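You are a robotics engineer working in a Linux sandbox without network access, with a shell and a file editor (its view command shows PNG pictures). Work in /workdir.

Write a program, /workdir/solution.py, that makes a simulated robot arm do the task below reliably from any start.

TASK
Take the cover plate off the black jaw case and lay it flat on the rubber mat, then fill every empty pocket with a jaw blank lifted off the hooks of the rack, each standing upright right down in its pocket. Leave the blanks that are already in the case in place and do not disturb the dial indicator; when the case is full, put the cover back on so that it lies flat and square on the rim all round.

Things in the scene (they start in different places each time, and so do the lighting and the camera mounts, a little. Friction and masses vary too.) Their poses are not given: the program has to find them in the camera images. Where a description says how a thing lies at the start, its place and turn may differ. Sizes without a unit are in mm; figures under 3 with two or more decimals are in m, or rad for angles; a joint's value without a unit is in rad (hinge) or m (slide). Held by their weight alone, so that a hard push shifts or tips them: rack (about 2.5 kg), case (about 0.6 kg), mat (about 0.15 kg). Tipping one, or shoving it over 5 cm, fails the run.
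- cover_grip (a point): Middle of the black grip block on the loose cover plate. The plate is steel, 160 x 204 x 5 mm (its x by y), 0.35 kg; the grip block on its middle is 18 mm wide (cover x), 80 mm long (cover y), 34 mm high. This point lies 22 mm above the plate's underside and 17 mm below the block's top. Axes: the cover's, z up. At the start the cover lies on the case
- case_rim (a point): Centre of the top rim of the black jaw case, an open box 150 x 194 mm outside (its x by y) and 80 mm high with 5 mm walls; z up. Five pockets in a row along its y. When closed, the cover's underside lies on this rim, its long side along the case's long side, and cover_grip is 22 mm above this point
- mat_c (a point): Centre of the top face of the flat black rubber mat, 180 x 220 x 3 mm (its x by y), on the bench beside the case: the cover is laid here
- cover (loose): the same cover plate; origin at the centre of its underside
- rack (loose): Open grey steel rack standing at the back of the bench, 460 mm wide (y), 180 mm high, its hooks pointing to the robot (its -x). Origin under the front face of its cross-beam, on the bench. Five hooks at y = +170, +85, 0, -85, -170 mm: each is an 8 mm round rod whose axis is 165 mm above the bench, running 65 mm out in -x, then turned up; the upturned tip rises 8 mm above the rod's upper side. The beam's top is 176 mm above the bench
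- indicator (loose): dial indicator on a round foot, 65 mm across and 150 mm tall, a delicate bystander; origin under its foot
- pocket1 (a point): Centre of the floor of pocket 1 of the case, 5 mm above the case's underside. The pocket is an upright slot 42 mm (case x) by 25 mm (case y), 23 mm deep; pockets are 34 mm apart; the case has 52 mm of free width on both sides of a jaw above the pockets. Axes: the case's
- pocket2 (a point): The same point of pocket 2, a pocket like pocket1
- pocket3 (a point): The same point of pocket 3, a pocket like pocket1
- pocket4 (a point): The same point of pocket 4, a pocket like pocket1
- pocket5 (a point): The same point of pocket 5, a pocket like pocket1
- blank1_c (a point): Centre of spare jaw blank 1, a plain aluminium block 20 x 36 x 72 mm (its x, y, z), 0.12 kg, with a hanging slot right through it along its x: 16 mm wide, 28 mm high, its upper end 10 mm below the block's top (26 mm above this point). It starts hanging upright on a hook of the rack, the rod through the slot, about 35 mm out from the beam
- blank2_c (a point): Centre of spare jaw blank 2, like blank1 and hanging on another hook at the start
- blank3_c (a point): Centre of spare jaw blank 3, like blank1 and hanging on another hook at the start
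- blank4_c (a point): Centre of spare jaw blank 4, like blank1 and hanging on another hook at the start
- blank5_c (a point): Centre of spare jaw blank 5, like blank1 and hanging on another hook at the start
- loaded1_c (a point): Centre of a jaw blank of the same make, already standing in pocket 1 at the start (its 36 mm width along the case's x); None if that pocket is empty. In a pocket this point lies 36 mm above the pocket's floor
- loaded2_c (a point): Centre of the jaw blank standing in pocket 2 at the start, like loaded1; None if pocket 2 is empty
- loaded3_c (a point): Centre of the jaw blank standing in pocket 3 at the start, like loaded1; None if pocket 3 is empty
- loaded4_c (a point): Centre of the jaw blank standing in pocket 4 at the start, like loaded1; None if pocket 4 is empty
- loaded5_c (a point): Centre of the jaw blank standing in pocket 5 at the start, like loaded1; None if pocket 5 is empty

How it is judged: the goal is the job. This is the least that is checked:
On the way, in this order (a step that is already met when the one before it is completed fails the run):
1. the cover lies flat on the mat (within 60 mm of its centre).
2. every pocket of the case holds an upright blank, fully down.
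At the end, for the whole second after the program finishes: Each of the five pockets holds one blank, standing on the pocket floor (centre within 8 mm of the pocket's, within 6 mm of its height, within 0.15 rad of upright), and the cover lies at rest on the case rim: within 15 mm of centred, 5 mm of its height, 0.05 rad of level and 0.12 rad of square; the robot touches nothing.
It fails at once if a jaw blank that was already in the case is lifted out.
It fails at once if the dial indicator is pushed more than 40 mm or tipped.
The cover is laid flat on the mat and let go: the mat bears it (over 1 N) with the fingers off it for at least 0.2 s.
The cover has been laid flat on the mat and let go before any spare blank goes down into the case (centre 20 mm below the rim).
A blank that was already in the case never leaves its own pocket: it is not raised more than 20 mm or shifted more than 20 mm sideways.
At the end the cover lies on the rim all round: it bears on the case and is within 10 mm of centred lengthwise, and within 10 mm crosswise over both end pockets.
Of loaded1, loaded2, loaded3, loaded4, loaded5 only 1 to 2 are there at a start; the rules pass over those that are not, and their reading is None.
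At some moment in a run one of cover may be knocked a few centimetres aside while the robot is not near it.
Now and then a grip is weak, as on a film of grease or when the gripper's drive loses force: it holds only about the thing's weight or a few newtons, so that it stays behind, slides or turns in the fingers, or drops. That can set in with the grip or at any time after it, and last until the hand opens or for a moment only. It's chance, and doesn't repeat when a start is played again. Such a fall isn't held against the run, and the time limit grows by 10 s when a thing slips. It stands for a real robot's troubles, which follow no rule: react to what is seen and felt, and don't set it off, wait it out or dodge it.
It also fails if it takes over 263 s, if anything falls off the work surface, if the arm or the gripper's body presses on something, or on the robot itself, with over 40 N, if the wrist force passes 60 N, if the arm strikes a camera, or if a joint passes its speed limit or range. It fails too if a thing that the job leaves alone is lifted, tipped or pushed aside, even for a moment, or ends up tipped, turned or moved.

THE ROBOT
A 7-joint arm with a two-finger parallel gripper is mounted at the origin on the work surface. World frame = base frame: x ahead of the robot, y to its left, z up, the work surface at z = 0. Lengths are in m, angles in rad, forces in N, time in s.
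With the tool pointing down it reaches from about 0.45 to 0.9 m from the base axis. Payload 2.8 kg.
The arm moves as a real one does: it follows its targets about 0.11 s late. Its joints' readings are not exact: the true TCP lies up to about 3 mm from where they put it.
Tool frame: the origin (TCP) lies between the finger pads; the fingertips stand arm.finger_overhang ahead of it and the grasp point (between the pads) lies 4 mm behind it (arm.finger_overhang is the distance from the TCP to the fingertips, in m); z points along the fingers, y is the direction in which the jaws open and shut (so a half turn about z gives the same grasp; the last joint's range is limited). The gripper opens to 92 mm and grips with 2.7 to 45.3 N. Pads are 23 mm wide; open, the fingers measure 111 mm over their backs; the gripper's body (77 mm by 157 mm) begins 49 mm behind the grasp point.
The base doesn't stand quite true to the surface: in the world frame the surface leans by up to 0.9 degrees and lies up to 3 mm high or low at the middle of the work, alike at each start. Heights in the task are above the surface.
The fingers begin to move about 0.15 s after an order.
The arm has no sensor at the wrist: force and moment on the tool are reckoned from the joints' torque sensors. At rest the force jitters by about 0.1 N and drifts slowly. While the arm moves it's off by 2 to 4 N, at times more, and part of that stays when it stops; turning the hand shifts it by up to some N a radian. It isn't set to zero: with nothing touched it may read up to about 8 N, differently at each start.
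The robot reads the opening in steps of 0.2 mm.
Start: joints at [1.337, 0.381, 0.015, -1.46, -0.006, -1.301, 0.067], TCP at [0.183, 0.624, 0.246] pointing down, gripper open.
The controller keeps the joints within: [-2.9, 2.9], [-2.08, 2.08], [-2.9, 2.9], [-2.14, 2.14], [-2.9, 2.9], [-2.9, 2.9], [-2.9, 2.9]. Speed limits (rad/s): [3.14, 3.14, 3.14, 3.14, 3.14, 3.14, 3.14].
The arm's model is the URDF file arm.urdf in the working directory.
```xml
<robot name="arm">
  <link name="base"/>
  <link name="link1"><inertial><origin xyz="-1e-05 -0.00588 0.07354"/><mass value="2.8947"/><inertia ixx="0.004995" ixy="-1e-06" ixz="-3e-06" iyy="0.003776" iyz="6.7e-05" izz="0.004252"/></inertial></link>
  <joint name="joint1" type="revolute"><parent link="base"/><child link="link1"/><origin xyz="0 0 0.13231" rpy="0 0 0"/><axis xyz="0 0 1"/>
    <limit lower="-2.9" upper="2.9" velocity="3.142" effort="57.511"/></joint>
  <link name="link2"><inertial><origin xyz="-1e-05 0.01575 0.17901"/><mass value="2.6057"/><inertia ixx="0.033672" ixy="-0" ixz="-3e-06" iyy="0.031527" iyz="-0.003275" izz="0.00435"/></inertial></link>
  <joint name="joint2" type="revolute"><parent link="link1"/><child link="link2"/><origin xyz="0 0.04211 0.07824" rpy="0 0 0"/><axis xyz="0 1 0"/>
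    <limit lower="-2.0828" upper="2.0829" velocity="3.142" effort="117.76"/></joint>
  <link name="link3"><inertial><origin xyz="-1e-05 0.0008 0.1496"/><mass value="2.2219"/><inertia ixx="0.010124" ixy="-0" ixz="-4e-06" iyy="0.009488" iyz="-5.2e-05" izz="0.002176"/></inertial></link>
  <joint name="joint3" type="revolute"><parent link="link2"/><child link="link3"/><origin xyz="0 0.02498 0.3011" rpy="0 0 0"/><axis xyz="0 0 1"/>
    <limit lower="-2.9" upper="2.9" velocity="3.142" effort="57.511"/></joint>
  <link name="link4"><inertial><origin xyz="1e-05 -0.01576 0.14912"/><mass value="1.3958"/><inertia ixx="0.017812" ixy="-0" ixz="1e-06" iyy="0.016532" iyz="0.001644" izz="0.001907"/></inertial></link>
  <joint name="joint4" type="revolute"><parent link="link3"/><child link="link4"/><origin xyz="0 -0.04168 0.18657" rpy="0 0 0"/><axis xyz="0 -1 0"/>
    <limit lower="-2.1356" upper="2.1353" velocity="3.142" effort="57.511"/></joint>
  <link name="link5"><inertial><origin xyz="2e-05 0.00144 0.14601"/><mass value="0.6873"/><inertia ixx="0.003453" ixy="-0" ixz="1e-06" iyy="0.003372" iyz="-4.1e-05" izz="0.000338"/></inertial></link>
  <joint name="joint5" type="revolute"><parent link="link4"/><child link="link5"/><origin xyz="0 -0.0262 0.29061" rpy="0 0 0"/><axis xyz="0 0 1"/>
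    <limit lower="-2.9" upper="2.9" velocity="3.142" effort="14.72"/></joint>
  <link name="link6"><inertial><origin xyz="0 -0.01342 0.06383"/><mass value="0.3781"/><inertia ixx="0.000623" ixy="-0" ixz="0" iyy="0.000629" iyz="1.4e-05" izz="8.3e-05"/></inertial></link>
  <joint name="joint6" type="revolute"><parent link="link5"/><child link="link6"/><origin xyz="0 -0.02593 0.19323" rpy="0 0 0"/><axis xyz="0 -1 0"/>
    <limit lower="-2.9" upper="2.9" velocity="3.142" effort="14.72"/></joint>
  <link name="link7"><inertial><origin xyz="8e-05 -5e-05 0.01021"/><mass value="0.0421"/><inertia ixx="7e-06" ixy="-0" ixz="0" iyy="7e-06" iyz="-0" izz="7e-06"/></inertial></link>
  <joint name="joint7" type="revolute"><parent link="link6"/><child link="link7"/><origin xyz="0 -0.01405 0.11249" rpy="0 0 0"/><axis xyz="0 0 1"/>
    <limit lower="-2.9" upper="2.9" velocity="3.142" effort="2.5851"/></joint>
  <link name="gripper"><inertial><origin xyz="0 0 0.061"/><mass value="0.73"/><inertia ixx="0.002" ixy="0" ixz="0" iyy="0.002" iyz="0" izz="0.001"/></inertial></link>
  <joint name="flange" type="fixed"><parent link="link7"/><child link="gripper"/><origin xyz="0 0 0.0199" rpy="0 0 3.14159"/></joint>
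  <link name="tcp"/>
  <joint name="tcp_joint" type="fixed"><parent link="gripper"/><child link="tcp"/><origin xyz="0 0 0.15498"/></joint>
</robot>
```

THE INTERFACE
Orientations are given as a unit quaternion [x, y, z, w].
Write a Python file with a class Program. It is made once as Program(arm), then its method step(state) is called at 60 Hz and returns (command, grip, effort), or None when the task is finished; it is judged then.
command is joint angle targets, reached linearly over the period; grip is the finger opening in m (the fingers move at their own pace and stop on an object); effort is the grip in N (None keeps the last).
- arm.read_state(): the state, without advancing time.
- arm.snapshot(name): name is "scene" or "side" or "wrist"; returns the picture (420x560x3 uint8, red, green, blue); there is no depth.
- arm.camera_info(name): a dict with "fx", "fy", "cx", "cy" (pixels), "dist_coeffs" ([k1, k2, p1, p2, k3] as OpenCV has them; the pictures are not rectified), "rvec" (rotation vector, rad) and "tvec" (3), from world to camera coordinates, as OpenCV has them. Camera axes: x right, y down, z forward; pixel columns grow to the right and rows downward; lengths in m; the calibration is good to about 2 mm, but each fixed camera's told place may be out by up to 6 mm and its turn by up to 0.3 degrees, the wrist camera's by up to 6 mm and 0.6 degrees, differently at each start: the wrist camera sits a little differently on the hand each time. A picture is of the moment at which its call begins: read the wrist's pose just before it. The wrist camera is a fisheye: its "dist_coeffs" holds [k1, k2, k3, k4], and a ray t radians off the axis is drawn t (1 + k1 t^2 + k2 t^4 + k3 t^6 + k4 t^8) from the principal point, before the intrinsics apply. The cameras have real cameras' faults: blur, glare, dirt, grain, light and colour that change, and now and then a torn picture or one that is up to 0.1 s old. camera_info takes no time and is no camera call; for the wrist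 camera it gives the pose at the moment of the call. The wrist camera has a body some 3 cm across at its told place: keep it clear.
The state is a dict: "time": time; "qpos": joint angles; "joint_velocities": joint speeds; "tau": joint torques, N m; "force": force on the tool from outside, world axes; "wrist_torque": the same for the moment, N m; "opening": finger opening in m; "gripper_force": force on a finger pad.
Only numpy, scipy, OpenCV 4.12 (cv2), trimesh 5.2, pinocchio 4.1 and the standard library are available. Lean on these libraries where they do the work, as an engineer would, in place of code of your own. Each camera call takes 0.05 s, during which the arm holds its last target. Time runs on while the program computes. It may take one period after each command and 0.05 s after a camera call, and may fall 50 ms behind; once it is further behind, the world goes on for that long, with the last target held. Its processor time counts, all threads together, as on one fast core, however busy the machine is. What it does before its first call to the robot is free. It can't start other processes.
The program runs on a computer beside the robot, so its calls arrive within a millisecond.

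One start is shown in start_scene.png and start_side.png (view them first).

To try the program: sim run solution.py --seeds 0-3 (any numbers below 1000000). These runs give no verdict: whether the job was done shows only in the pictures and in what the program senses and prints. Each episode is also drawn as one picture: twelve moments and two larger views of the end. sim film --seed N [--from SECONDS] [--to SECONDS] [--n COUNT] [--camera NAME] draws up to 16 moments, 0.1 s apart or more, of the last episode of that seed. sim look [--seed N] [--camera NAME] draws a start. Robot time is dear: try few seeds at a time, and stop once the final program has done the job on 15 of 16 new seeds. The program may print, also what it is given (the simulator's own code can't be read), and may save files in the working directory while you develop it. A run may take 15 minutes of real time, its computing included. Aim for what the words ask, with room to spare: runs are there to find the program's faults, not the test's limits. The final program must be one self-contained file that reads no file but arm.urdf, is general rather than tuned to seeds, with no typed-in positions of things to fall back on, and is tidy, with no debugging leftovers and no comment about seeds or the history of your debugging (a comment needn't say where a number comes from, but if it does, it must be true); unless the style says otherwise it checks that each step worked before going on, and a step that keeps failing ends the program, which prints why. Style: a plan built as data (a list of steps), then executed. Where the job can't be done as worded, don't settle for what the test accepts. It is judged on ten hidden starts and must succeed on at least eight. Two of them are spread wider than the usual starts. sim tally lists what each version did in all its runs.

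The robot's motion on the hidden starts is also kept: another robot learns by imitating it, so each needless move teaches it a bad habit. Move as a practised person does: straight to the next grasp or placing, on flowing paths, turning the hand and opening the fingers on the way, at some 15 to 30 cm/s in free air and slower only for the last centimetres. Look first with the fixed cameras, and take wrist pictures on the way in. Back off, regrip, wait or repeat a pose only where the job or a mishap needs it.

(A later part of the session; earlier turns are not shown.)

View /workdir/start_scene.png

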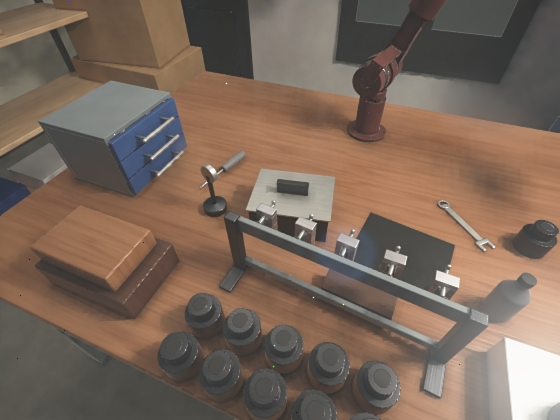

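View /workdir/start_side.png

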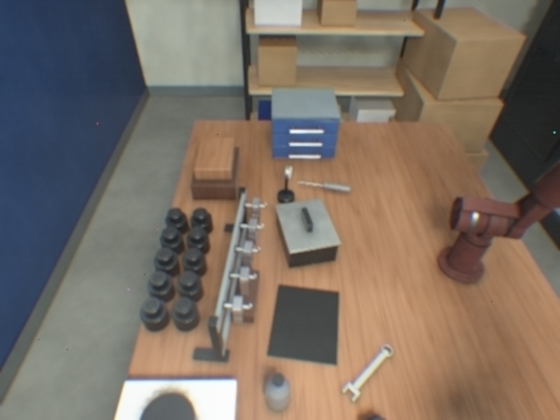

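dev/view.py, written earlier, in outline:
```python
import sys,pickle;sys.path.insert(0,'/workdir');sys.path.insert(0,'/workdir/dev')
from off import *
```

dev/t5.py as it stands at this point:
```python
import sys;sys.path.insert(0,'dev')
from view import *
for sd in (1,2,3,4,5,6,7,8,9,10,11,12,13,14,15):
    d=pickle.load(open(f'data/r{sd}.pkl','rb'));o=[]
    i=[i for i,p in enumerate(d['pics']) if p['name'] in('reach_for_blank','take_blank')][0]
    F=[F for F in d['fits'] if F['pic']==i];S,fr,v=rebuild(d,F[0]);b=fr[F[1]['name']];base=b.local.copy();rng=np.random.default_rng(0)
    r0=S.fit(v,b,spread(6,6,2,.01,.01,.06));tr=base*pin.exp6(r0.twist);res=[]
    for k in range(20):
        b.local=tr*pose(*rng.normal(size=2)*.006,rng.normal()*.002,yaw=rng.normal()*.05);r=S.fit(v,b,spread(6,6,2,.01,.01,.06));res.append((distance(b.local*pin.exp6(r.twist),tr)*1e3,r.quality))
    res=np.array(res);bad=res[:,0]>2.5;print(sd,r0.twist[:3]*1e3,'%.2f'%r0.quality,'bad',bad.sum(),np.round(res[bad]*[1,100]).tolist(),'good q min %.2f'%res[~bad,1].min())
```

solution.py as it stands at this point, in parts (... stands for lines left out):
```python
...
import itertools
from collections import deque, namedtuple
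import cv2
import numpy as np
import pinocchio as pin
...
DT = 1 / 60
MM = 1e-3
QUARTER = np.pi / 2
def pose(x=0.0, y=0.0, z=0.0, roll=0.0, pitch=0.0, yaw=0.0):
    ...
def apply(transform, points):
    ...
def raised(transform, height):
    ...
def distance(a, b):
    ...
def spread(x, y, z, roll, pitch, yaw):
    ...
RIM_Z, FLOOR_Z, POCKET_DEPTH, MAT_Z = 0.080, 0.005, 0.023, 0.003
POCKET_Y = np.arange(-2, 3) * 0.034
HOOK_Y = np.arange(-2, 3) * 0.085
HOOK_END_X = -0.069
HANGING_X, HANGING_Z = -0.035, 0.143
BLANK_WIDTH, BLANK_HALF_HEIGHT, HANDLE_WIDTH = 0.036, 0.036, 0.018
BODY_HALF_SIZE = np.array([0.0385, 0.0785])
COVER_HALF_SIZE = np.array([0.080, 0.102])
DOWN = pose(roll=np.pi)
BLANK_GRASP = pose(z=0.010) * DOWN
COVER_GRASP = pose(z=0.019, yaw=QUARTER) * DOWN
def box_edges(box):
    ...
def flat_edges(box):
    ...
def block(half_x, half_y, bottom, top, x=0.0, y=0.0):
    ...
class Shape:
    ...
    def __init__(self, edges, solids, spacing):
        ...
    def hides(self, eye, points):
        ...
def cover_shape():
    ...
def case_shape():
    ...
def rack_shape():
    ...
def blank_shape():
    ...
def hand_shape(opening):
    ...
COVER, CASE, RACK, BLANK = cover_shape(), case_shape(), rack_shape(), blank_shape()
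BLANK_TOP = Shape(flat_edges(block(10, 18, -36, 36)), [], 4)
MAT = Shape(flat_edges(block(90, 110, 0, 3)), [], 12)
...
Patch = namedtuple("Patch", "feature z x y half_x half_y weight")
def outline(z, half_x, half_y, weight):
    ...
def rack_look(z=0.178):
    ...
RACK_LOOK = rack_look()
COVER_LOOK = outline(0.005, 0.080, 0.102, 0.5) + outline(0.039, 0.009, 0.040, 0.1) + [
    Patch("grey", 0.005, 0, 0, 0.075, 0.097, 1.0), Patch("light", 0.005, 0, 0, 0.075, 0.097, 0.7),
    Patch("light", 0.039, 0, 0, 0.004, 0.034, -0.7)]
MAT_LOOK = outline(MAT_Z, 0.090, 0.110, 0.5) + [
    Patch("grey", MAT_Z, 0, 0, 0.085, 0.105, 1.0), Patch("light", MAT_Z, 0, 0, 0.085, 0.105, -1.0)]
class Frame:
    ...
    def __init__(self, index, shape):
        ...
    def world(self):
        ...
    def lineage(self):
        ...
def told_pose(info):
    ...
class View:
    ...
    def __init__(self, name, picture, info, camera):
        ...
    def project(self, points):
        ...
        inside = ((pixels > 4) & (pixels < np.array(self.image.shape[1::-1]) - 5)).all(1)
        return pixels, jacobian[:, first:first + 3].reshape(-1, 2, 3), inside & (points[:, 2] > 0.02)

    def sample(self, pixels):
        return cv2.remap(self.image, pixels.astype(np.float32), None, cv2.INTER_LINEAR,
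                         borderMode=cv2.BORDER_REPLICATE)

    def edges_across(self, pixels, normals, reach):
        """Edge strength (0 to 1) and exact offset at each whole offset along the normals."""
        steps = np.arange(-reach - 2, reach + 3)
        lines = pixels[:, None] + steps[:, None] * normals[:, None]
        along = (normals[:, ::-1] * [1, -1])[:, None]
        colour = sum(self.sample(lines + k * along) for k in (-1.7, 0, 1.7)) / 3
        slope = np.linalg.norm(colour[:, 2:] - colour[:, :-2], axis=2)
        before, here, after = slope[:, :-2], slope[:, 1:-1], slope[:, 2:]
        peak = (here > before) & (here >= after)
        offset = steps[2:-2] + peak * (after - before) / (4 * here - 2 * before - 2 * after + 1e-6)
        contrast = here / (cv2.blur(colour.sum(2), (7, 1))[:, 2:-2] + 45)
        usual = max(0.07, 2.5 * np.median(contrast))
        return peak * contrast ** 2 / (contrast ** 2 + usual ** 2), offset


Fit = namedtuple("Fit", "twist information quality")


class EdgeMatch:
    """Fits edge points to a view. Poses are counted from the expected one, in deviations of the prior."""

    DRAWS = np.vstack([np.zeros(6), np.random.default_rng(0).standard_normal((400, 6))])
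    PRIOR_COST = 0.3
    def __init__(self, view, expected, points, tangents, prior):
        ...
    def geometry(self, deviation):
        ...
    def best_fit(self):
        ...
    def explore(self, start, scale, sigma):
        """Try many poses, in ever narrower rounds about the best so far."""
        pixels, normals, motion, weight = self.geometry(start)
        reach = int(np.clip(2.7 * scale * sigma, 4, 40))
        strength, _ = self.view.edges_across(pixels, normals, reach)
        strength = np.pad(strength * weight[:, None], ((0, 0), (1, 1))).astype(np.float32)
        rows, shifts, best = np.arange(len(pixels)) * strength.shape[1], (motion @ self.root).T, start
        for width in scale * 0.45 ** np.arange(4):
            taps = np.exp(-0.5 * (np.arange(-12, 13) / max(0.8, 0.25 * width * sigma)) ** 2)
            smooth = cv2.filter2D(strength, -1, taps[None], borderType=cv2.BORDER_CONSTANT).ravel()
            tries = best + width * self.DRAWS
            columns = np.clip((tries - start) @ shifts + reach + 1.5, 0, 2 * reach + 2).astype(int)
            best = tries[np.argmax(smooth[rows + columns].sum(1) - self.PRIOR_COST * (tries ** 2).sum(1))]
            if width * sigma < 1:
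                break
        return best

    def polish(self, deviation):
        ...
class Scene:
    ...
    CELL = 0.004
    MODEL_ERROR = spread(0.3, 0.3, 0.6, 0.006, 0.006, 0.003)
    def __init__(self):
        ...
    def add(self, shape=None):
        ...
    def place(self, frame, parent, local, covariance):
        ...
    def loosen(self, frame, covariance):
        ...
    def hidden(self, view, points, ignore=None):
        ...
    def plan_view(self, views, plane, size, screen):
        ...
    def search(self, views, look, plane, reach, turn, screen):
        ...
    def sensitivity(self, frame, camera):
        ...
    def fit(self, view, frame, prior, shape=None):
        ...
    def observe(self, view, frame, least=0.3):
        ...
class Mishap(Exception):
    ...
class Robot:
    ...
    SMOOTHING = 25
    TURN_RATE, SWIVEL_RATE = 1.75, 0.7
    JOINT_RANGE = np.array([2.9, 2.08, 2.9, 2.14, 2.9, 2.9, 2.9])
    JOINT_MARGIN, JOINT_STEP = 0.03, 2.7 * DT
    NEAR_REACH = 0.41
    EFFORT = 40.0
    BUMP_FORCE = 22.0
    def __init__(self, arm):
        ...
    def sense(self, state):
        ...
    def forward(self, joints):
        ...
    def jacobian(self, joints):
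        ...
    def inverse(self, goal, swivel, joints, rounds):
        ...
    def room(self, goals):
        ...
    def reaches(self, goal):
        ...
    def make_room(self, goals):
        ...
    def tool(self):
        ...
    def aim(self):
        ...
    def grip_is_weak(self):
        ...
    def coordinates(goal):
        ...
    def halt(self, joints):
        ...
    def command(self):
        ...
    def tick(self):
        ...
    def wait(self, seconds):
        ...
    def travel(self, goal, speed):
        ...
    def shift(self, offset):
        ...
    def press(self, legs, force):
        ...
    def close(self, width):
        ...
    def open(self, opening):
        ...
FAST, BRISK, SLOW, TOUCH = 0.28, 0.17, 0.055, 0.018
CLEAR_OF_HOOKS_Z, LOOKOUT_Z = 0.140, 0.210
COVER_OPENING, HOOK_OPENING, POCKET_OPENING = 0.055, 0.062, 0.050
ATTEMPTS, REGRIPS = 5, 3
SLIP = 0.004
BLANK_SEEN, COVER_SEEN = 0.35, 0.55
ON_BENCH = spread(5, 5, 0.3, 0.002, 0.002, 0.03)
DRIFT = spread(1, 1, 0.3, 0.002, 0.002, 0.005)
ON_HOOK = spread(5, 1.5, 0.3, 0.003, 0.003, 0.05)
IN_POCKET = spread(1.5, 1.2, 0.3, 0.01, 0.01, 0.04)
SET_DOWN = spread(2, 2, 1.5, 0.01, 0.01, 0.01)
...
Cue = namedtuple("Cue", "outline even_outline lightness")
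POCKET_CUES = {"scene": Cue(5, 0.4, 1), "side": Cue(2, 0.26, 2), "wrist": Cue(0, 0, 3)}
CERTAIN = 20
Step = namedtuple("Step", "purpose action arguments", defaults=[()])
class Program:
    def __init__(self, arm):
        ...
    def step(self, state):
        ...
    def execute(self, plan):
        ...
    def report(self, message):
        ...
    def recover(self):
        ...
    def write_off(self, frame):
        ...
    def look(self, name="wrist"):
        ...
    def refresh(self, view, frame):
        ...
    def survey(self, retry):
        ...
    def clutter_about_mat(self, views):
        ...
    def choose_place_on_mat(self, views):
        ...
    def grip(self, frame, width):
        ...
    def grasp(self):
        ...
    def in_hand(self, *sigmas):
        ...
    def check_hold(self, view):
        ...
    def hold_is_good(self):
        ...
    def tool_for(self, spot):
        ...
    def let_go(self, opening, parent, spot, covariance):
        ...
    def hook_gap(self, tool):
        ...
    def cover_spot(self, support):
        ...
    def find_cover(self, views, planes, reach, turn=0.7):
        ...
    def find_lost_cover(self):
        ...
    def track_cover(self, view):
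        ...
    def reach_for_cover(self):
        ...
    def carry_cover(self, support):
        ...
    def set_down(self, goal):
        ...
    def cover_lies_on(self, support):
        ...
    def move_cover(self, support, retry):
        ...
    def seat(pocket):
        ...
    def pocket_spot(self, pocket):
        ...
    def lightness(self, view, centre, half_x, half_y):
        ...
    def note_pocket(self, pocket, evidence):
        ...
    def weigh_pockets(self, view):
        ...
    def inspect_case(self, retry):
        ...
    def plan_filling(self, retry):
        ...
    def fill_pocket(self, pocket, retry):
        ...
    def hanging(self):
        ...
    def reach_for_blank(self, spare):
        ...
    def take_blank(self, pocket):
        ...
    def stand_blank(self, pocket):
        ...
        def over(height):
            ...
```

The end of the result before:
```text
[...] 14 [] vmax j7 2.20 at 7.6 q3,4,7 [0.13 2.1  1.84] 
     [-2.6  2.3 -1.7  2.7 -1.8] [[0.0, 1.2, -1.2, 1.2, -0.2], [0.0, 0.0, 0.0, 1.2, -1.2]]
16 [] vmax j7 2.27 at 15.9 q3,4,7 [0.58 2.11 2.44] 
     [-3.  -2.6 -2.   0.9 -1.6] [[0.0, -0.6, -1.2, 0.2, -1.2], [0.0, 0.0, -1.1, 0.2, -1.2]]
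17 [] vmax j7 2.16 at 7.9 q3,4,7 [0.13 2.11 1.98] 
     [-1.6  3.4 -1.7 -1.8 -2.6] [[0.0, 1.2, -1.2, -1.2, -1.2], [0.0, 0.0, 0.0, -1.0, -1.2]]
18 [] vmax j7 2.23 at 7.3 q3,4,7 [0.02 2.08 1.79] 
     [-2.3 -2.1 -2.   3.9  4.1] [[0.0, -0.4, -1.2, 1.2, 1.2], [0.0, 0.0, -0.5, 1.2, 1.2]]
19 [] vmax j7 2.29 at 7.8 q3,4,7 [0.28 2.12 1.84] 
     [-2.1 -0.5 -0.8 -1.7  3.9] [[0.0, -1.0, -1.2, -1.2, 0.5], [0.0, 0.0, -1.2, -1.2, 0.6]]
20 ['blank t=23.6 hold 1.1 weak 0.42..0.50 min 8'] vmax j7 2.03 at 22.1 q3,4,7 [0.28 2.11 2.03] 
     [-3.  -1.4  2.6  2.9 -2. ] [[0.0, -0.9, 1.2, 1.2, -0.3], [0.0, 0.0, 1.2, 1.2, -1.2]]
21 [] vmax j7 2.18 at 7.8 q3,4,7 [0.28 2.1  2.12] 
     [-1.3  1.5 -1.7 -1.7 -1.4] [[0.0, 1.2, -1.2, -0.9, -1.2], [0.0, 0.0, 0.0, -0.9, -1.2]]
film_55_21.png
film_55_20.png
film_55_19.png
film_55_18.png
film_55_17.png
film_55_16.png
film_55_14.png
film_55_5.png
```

```bash
cd /workdir; python3 dev/view.py 18 14.5 18 | grep -v case; cp pics/v18.png pics/v18a.png; python3 dev/view.py 18 27 34
```

View /workdir/pics/film_55_18.png

View /workdir/pics/v18.png

View /workdir/pics/film_55_5.png

```text
15 14.98 wrist reach_for_blank [631.6  66.6 172.    0.4  -0.4  -5.6] gf 0
      spare2  q=0.37 d [-2.4  0.2  0.4 -0.1 -0.2 -0. ] local [-32.8   0.1 143.4  -0.1  -0.3   3.1]
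16 15.62 wrist grip [648.4  67.8 156.2   0.5  -0.5  -5.3] gf 40
      spare2  q=0.28 d [ 0.2  0.3 -0.9 -0.2 -0.4 -0. ] local [  0.5  -0.3  11.  179.8   0.4   0. ]
      spare0  q=0.58 d [ 0.6 -0.3  0.1 -0.1 -0.1 -0.1] local [ -39.5 -170.8  143.2   -0.1   -0.1   -1.2]
      spare1  q=0.45 d [ 0.3 -0.1  0.   0.  -0.   0. ] local [-40.2 -85.3 143.1   0.   -0.    1.9]
      spare4  q=0.49 d [ 0.6  0.   0.1  0.3  0.  -0.2] local [-32.3 170.6 143.1   0.3   0.1  -3.4]
17 16.18 wrist hold_is_good [647.5  66.7 167.1   0.4  -0.4  -5.5] gf 40
      spare2  q=0.24 d [ 0.1  0.2 -0.2 -0.1 -0.  -0. ] local [  0.4  -0.2  10.3 179.9   0.    0. ]
      spare2  q=0.36 d [ 1.1  0.  -3.3 -0.1 -4.  -0. ] local [  1.5  -0.   13.4 179.9   4.    0. ]
      spare2  q=0.36 d [ 0.2 -0.1  0.1 -0.2 -0.2 -0. ] local [  1.7   0.   13.3 179.8   4.3   0.1]
18 17.18 wrist take_blank [648.8  66.9 156.5   0.4  -0.6  -5.5] gf 0
      spare2  q=0.30 d [ 0.6  0.2 -0.6 -0.2 -0.2 -1.5] local [-30.4   0.3 142.4  -0.2  -0.3   1.7]
19 17.75 wrist grip [649.1  66.9 155.8   0.4  -0.6  -6.9] gf 40
      spare2  q=0.34 d [-0.   0.2 -0.4 -0.2 -0.3  0. ] local [  0.1  -0.2  10.3 179.8   0.3  -0. ]
      spare0  q=0.58 d [ 0.5 -0.1  0.2 -0.1 -0.   0. ] local [ -39.6 -170.9  143.3   -0.1   -0.    -1.1]
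      spare1  q=0.38 d [ 0.  -0.   0.1  0.  -0.   0. ] local [-40.4 -85.4 143.1   0.   -0.    2.1]
      spare4  q=0.49 d [-0.2 -0.1  0.1  0.2  0.  -0. ] local [-33.3 170.6 143.2   0.3   0.   -3.3]
(28.3167, 'search', 2.2226405143737793, array([544.3, -82.8,   4.6,   0.4,  -0.4,   5.4]))
(31.5333, 'search', 2.528423309326172, array([543.6, -84.5,   4.6,   0.4,  -0.4,   6.3]))
(31.5333, 'search', 1.6736687421798706, array([550.9, -28.1,  82.1,   0.4,  -0.4,   9.2]))
(33.8667, 'search', 2.586182117462158, array([543.6, -84.5,   4.4,   0.5,  -0.4,   6.3]))
(33.8667, 'search', 1.6783742904663086, array([550.9, -28.1,  81.9,   0.4,  -0.4,   9.2]))
27 28.05 wrist stand_blank [491.  199.1  54.4  -0.2  -0.3  92. ] gf 40
      spare4  q=0.47 d [ 0.1 -0.1  0.2  0.  -0.  -0. ] local [  1.6   0.1  10.1 179.9   0.2   0.1]
      spare4  q=0.48 d [ 0.8 -0.1  1.7  0.   0.2 -0. ] local [  2.3   0.1   8.6 179.9   0.    0.2]
      spare4  q=0.47 d [ 0.1 -0.1  0.3  0.1  0.  -0. ] local [   1.6    0.1    9.9 -180.     0.1    0.1]
      case    q=0.66 d [ 0.2  0.2  0.3  0.   0.1 -0.1] local [-58.7 201.4   0.7   0.    0.1   1.8]
28 28.32 scene move_cover [491.  199.1  54.1  -0.2  -0.3  92. ] gf 0
      cover   q=0.70 d [-2.   0.1 -0.1  0.6  0.1  1. ] local [ -7.7 -82.8   2.9   0.7   0.1   6.4]
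29 28.37 side move_cover [491.1 199.2  54.1  -0.2  -0.3  92. ] gf 0
      cover   q=0.41 d [ 2.2 -0.1 -0.4  0.6 -0.  -0.1] local [ -4.9 -82.7   2.6   1.2   0.    6.3]
30 31.53 scene find_lost_cover [544.7 -87.6 208.4  -0.5  -1.4  96.4] gf 0
      cover   q=0.68 d [-0.2  1.6 -0.3  0.4  0.2  0.5] local [ -6.8 -82.9   2.7   0.4   0.2   6.8]
31 31.58 side find_lost_cover [544.5 -87.8 209.1  -0.5  -1.4  96.4] gf 0
      cover   q=0.50 d [ 0.3 -0.4 -0.3  0.7  0.1 -0.2] local [ -6.2 -83.7   2.6   1.1   0.3   6.6]
32 31.63 wrist find_lost_cover [544.4 -88.  209.3  -0.4  -1.4  96.4] gf 0
      cover   q=0.80 d [-1.2 -3.9 -1.3 -1.2  0.4  0.7] local [ -7.2 -87.6   1.6  -0.2   0.7   7.3]
      cover   q=0.81 d [-0.  -0.1 -0.2 -0.2  0.1  0. ] local [ -7.1 -87.2   1.6  -0.2   0.7   7.3]
33 33.87 scene find_lost_cover [544.5 -89.1 208.7   0.1  -0.2  97.1] gf 0
      cover   q=0.68 d [-0.1 -1.8 -0.2  0.4  0.2  0.6] local [ -6.3 -86.2   2.8   0.4   0.2   6.9]
34 33.92 side find_lost_cover [544.4 -89.1 209.3   0.1  -0.2  97.1] gf 0
      cover   q=0.50 d [-0.7  0.  -0.5  0.7  0.1 -0.2] local [ -7.  -85.9   2.4   1.    0.3   6.6]
35 33.97 wrist find_lost_cover [544.3 -89.  209.5   0.2  -0.3  97.1] gf 0
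      cover   q=0.82 d [-0.7 -1.4 -0.9 -1.1  0.3  0.6] local [ -7.1 -87.4   1.8  -0.1   0.6   7.2]
      cover   q=0.82 d [-0.  -0.  -0.1 -0.2  0.1  0. ] local [ -7.1 -87.2   1.8  -0.2   0.6   7.2]
```

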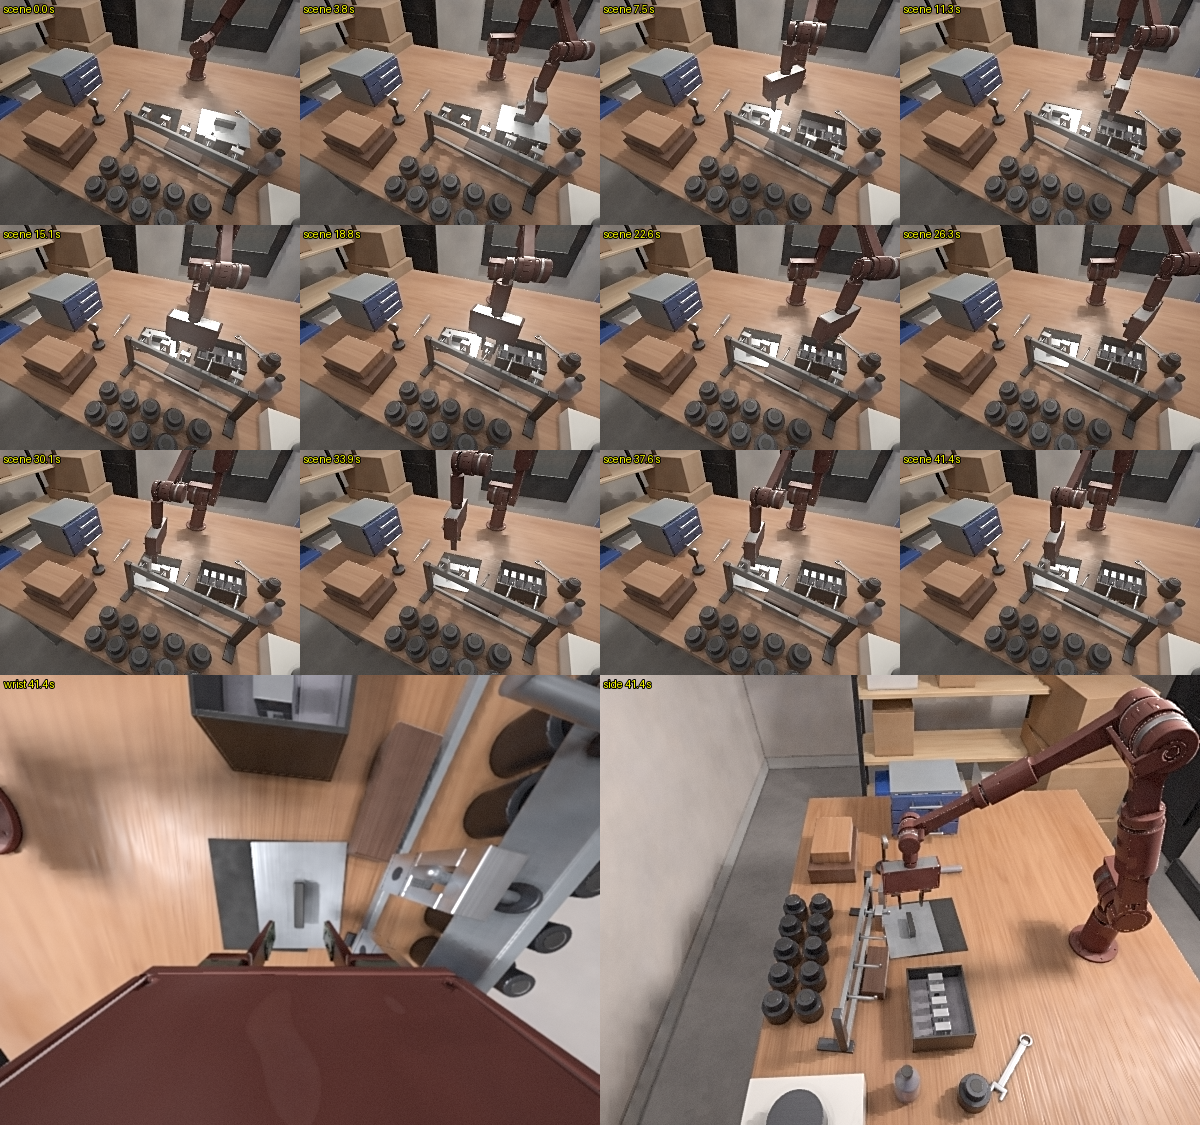

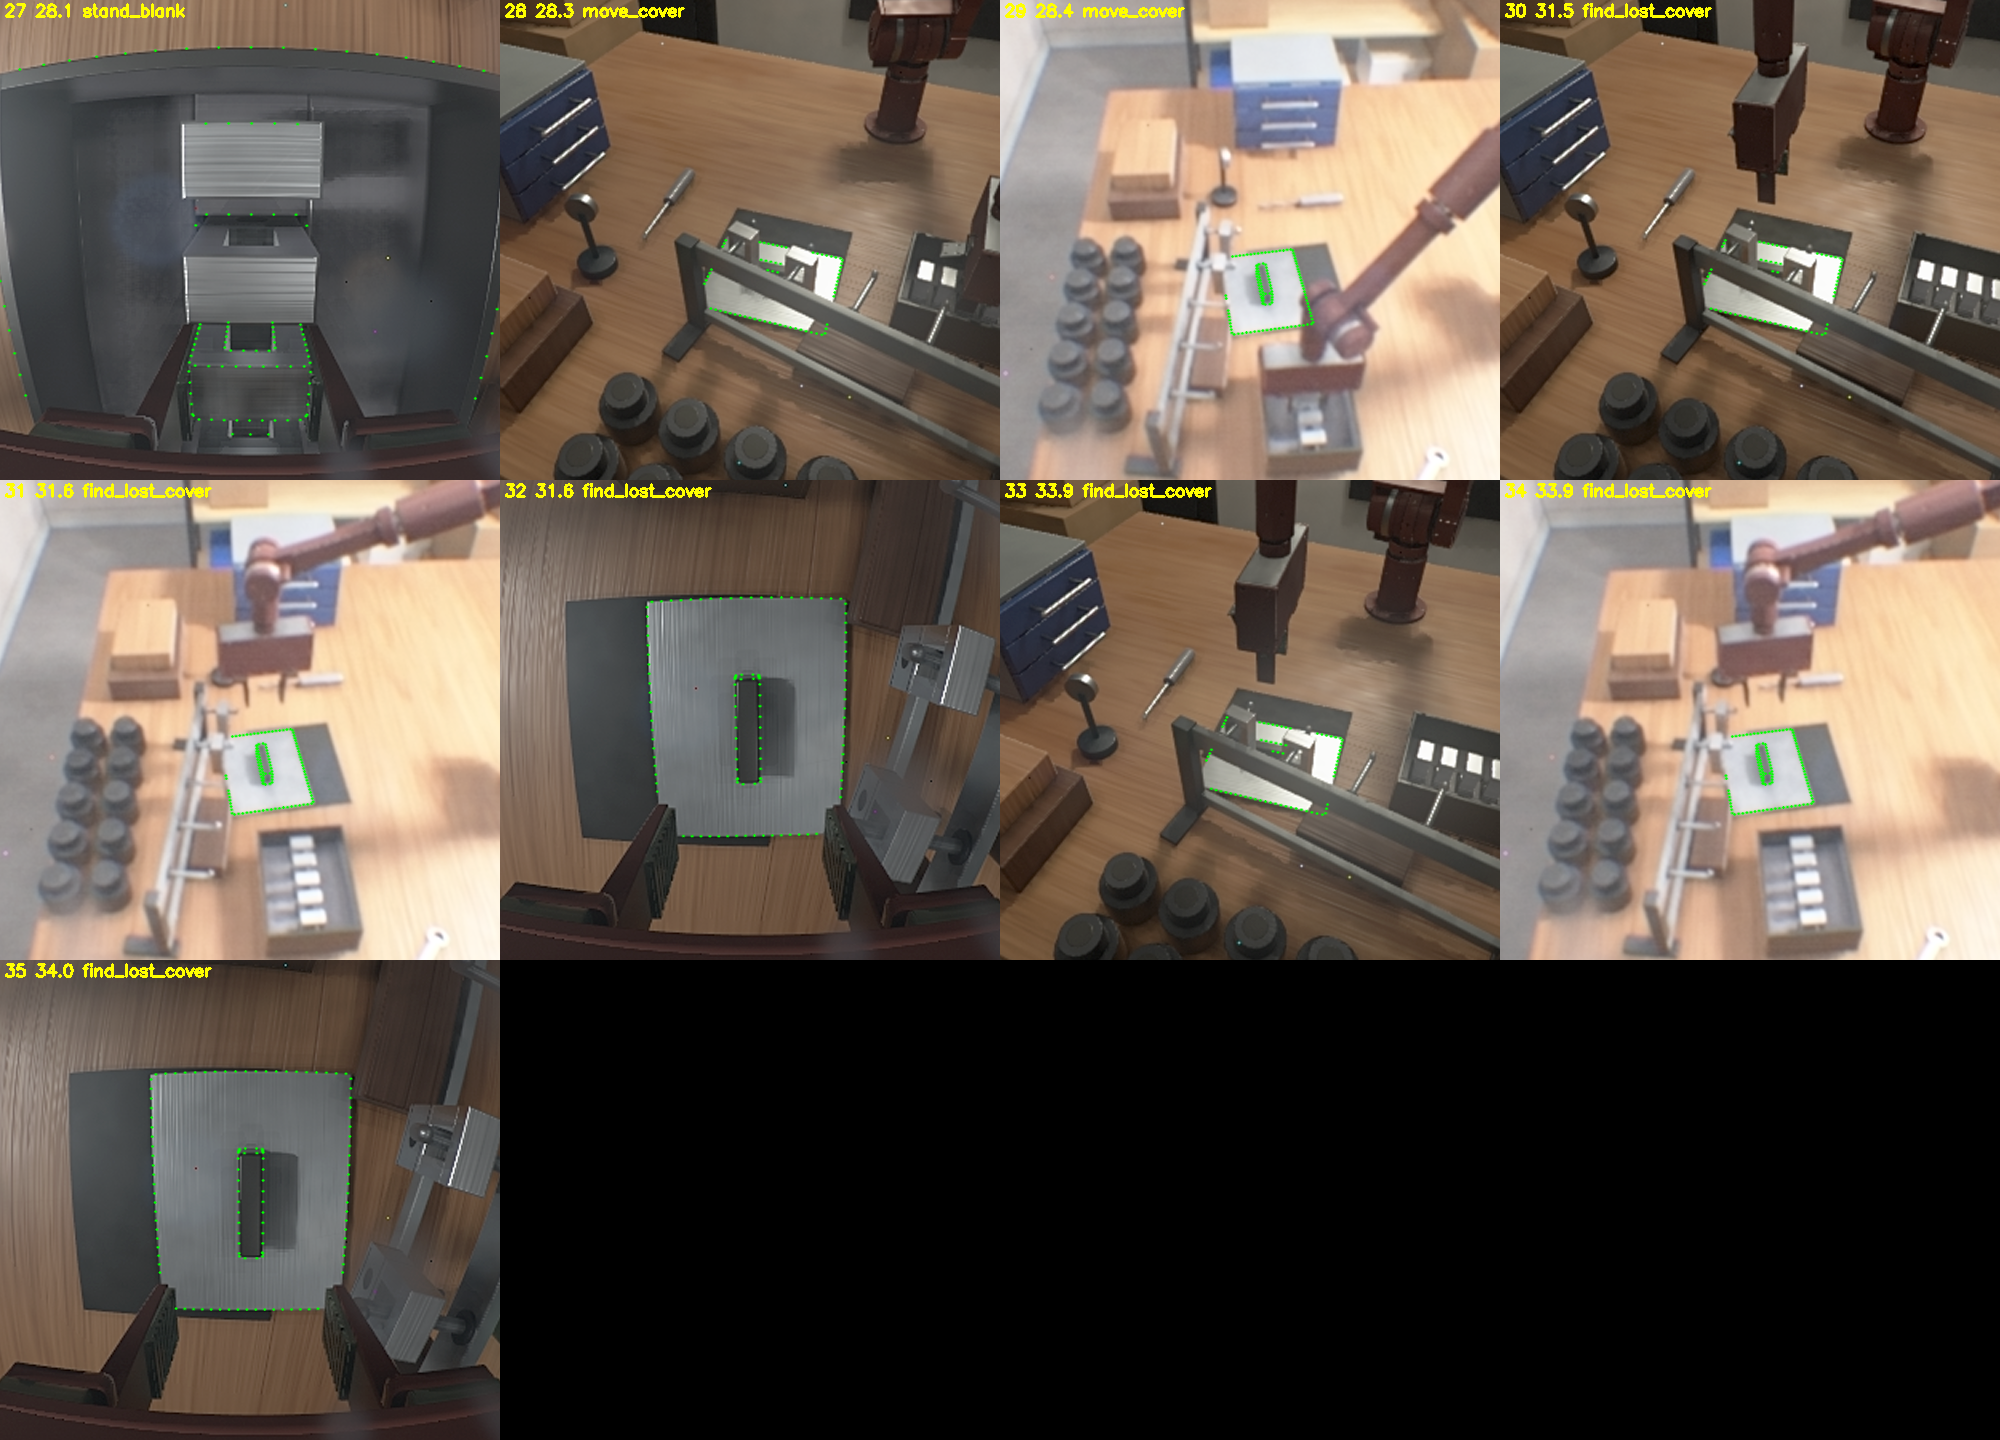

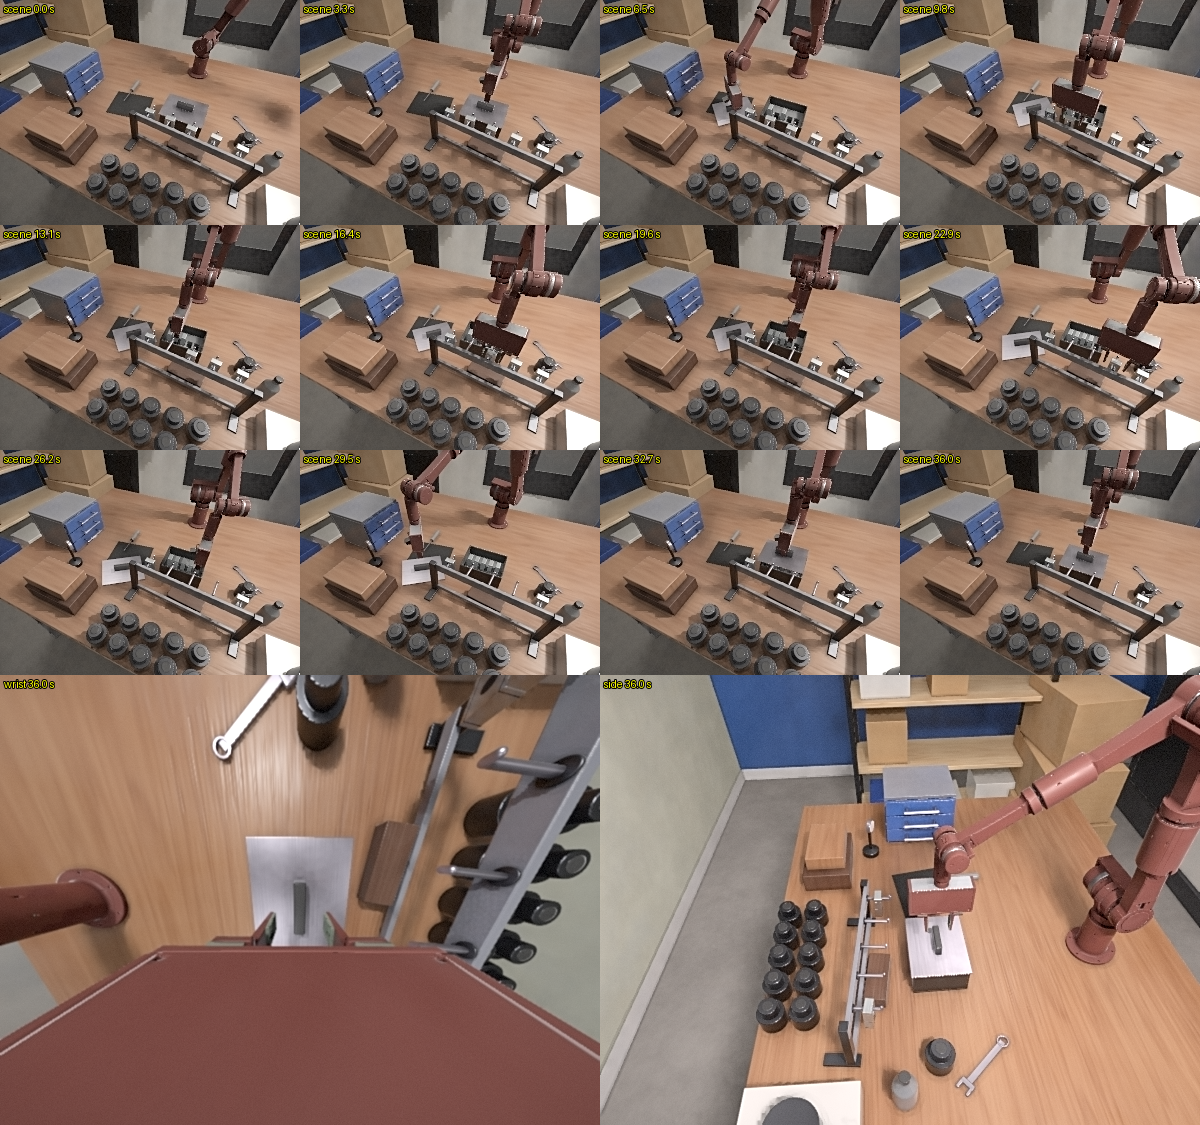

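```bash
cd /workdir; cat > dev/t6.py <<'E'
import sys;sys.path.insert(0,'dev')
from view import *
import solution
src=open('solution.py').read()
import re,textwrap
cases=[]
for sd in (9,10,11,12,13,14,15,16,17,18,19,20,21,5):
    d=pickle.load(open(f'data/r{sd}.pkl','rb'))
    for i,p in enumerate(d['pics']):
        F=[F for F in d['fits'] if F['pic']==i]
        if p['name'] in('hold_is_good','stand_blank') and F and F[0]['name'].startswith('spare'): cases.append((sd,i,p['name'],rebuild(d,F[0]),F[0]['name']))
G=BLANK_GRASP.action;ih=lambda *s:G@spread(*s)@G.T
def test(tag,loose):
    out={}
    for dz in(0,.010):
        for sd,i,nm,(S,fr,v),n in cases:
            b=fr[n];L=b.local.copy();b.local=pose(z=-dz)*L
            a=S.fit(v,b,ih(.5,.3,.5,.004,.005,.004));m=S.fit(v,b,ih(*loose))
            after=b.local*pin.exp6(m.twist);sh=(after*BLANK_GRASP).translation-(b.local*BLANK_GRASP).translation;si=v.camera.local.translation
            out.setdefault((nm,dz),[]).append((a.quality,m.quality,np.linalg.norm(np.cross(sh,si))/np.linalg.norm(si[:2])*1e3,abs(m.twist[4]),sd,i));b.local=L
    print(tag,loose)
    for k,o in out.items():
        o=np.array(o);fl=(o[:,1]>o[:,0]+.08)&(o[:,2]>4)
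        print('  ',k,len(o),'firm q %.2f/%.2f'%(o[:,0].min(),o[:,0].mean()),'loose q %.2f/%.2f'%(o[:,1].min(),o[:,1].mean()),'flagged',fl.sum(),'slip>4',(o[:,2]>4).sum(),'pitch>.04',(o[:,3]>.04).sum(),o[fl if k[1]==0 else ~fl][:,4:].astype(int).tolist()[:6])
body=textwrap.dedent(src[src.index('    def edges_across'):src.index('Fit = namedtuple')])
for floor,k in((.07,2.5),(.04,2.5),(.025,2.5),(.025,1.8)):
    ns=dict(vars(solution));exec(body.replace('max(0.07, 2.5 *',f'max({floor}, {k} *'),ns);View.edges_across=ns['edges_across']
    test((floor,k),(2,.3,9,.004,.1,.004))
test((floor,k),(1,.3,9,.004,.03,.004))
E
python3 dev/t6.py
```

View /workdir/pics/v18a.png

```text
(0.07, 2.5) (2, 0.3, 9, 0.004, 0.1, 0.004)
   ('hold_is_good', 0) 56 firm q 0.24/0.56 loose q 0.36/0.58 flagged 2 slip>4 3 pitch>.04 4 [[18, 17], [20, 22]]
   ('stand_blank', 0) 102 firm q 0.28/0.54 loose q 0.43/0.59 flagged 1 slip>4 2 pitch>.04 12 [[12, 19]]
   ('hold_is_good', 0.01) 56 firm q 0.16/0.32 loose q 0.36/0.57 flagged 56 slip>4 56 pitch>.04 8 []
   ('stand_blank', 0.01) 102 firm q 0.24/0.33 loose q 0.41/0.57 flagged 100 slip>4 100 pitch>.04 24 [[18, 27], [21, 29]]
(0.04, 2.5) (2, 0.3, 9, 0.004, 0.1, 0.004)
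   ('hold_is_good', 0) 56 firm q 0.32/0.56 loose q 0.48/0.58 flagged 2 slip>4 3 pitch>.04 4 [[18, 17], [20, 22]]
   ('stand_blank', 0) 102 firm q 0.32/0.55 loose q 0.43/0.59 flagged 1 slip>4 2 pitch>.04 13 [[12, 19]]
   ('hold_is_good', 0.01) 56 firm q 0.26/0.33 loose q 0.48/0.58 flagged 55 slip>4 55 pitch>.04 8 [[13, 22]]
   ('stand_blank', 0.01) 102 firm q 0.24/0.34 loose q 0.40/0.57 flagged 101 slip>4 101 pitch>.04 24 [[21, 29]]
(0.025, 2.5) (2, 0.3, 9, 0.004, 0.1, 0.004)
   ('hold_is_good', 0) 56 firm q 0.32/0.56 loose q 0.49/0.58 flagged 2 slip>4 3 pitch>.04 4 [[18, 17], [20, 22]]
   ('stand_blank', 0) 102 firm q 0.32/0.55 loose q 0.43/0.59 flagged 1 slip>4 2 pitch>.04 13 [[12, 19]]
   ('hold_is_good', 0.01) 56 firm q 0.27/0.33 loose q 0.44/0.58 flagged 55 slip>4 55 pitch>.04 8 [[13, 22]]
   ('stand_blank', 0.01) 102 firm q 0.24/0.34 loose q 0.40/0.57 flagged 101 slip>4 101 pitch>.04 24 [[21, 29]]
(0.025, 1.8) (2, 0.3, 9, 0.004, 0.1, 0.004)
   ('hold_is_good', 0) 56 firm q 0.38/0.64 loose q 0.56/0.66 flagged 2 slip>4 3 pitch>.04 5 [[18, 17], [20, 22]]
   ('stand_blank', 0) 102 firm q 0.36/0.62 loose q 0.51/0.66 flagged 1 slip>4 3 pitch>.04 14 [[12, 19]]
   ('hold_is_good', 0.01) 56 firm q 0.33/0.39 loose q 0.47/0.66 flagged 56 slip>4 56 pitch>.04 7 []
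   ('stand_blank', 0.01) 102 firm q 0.30/0.39 loose q 0.43/0.65 flagged 101 slip>4 101 pitch>.04 21 [[21, 29]]
(0.025, 1.8) (1, 0.3, 9, 0.004, 0.03, 0.004)
   ('hold_is_good', 0) 56 firm q 0.38/0.64 loose q 0.56/0.66 flagged 2 slip>4 3 pitch>.04 3 [[18, 17], [20, 22]]
   ('stand_blank', 0) 102 firm q 0.36/0.62 loose q 0.52/0.66 flagged 1 slip>4 1 pitch>.04 6 [[12, 19]]
   ('hold_is_good', 0.01) 56 firm q 0.33/0.39 loose q 0.39/0.64 flagged 55 slip>4 56 pitch>.04 2 [[20, 22]]
   ('stand_blank', 0.01) 102 firm q 0.30/0.39 loose q 0.50/0.63 flagged 100 slip>4 100 pitch>.04 10 [[12, 29], [18, 27]]
```

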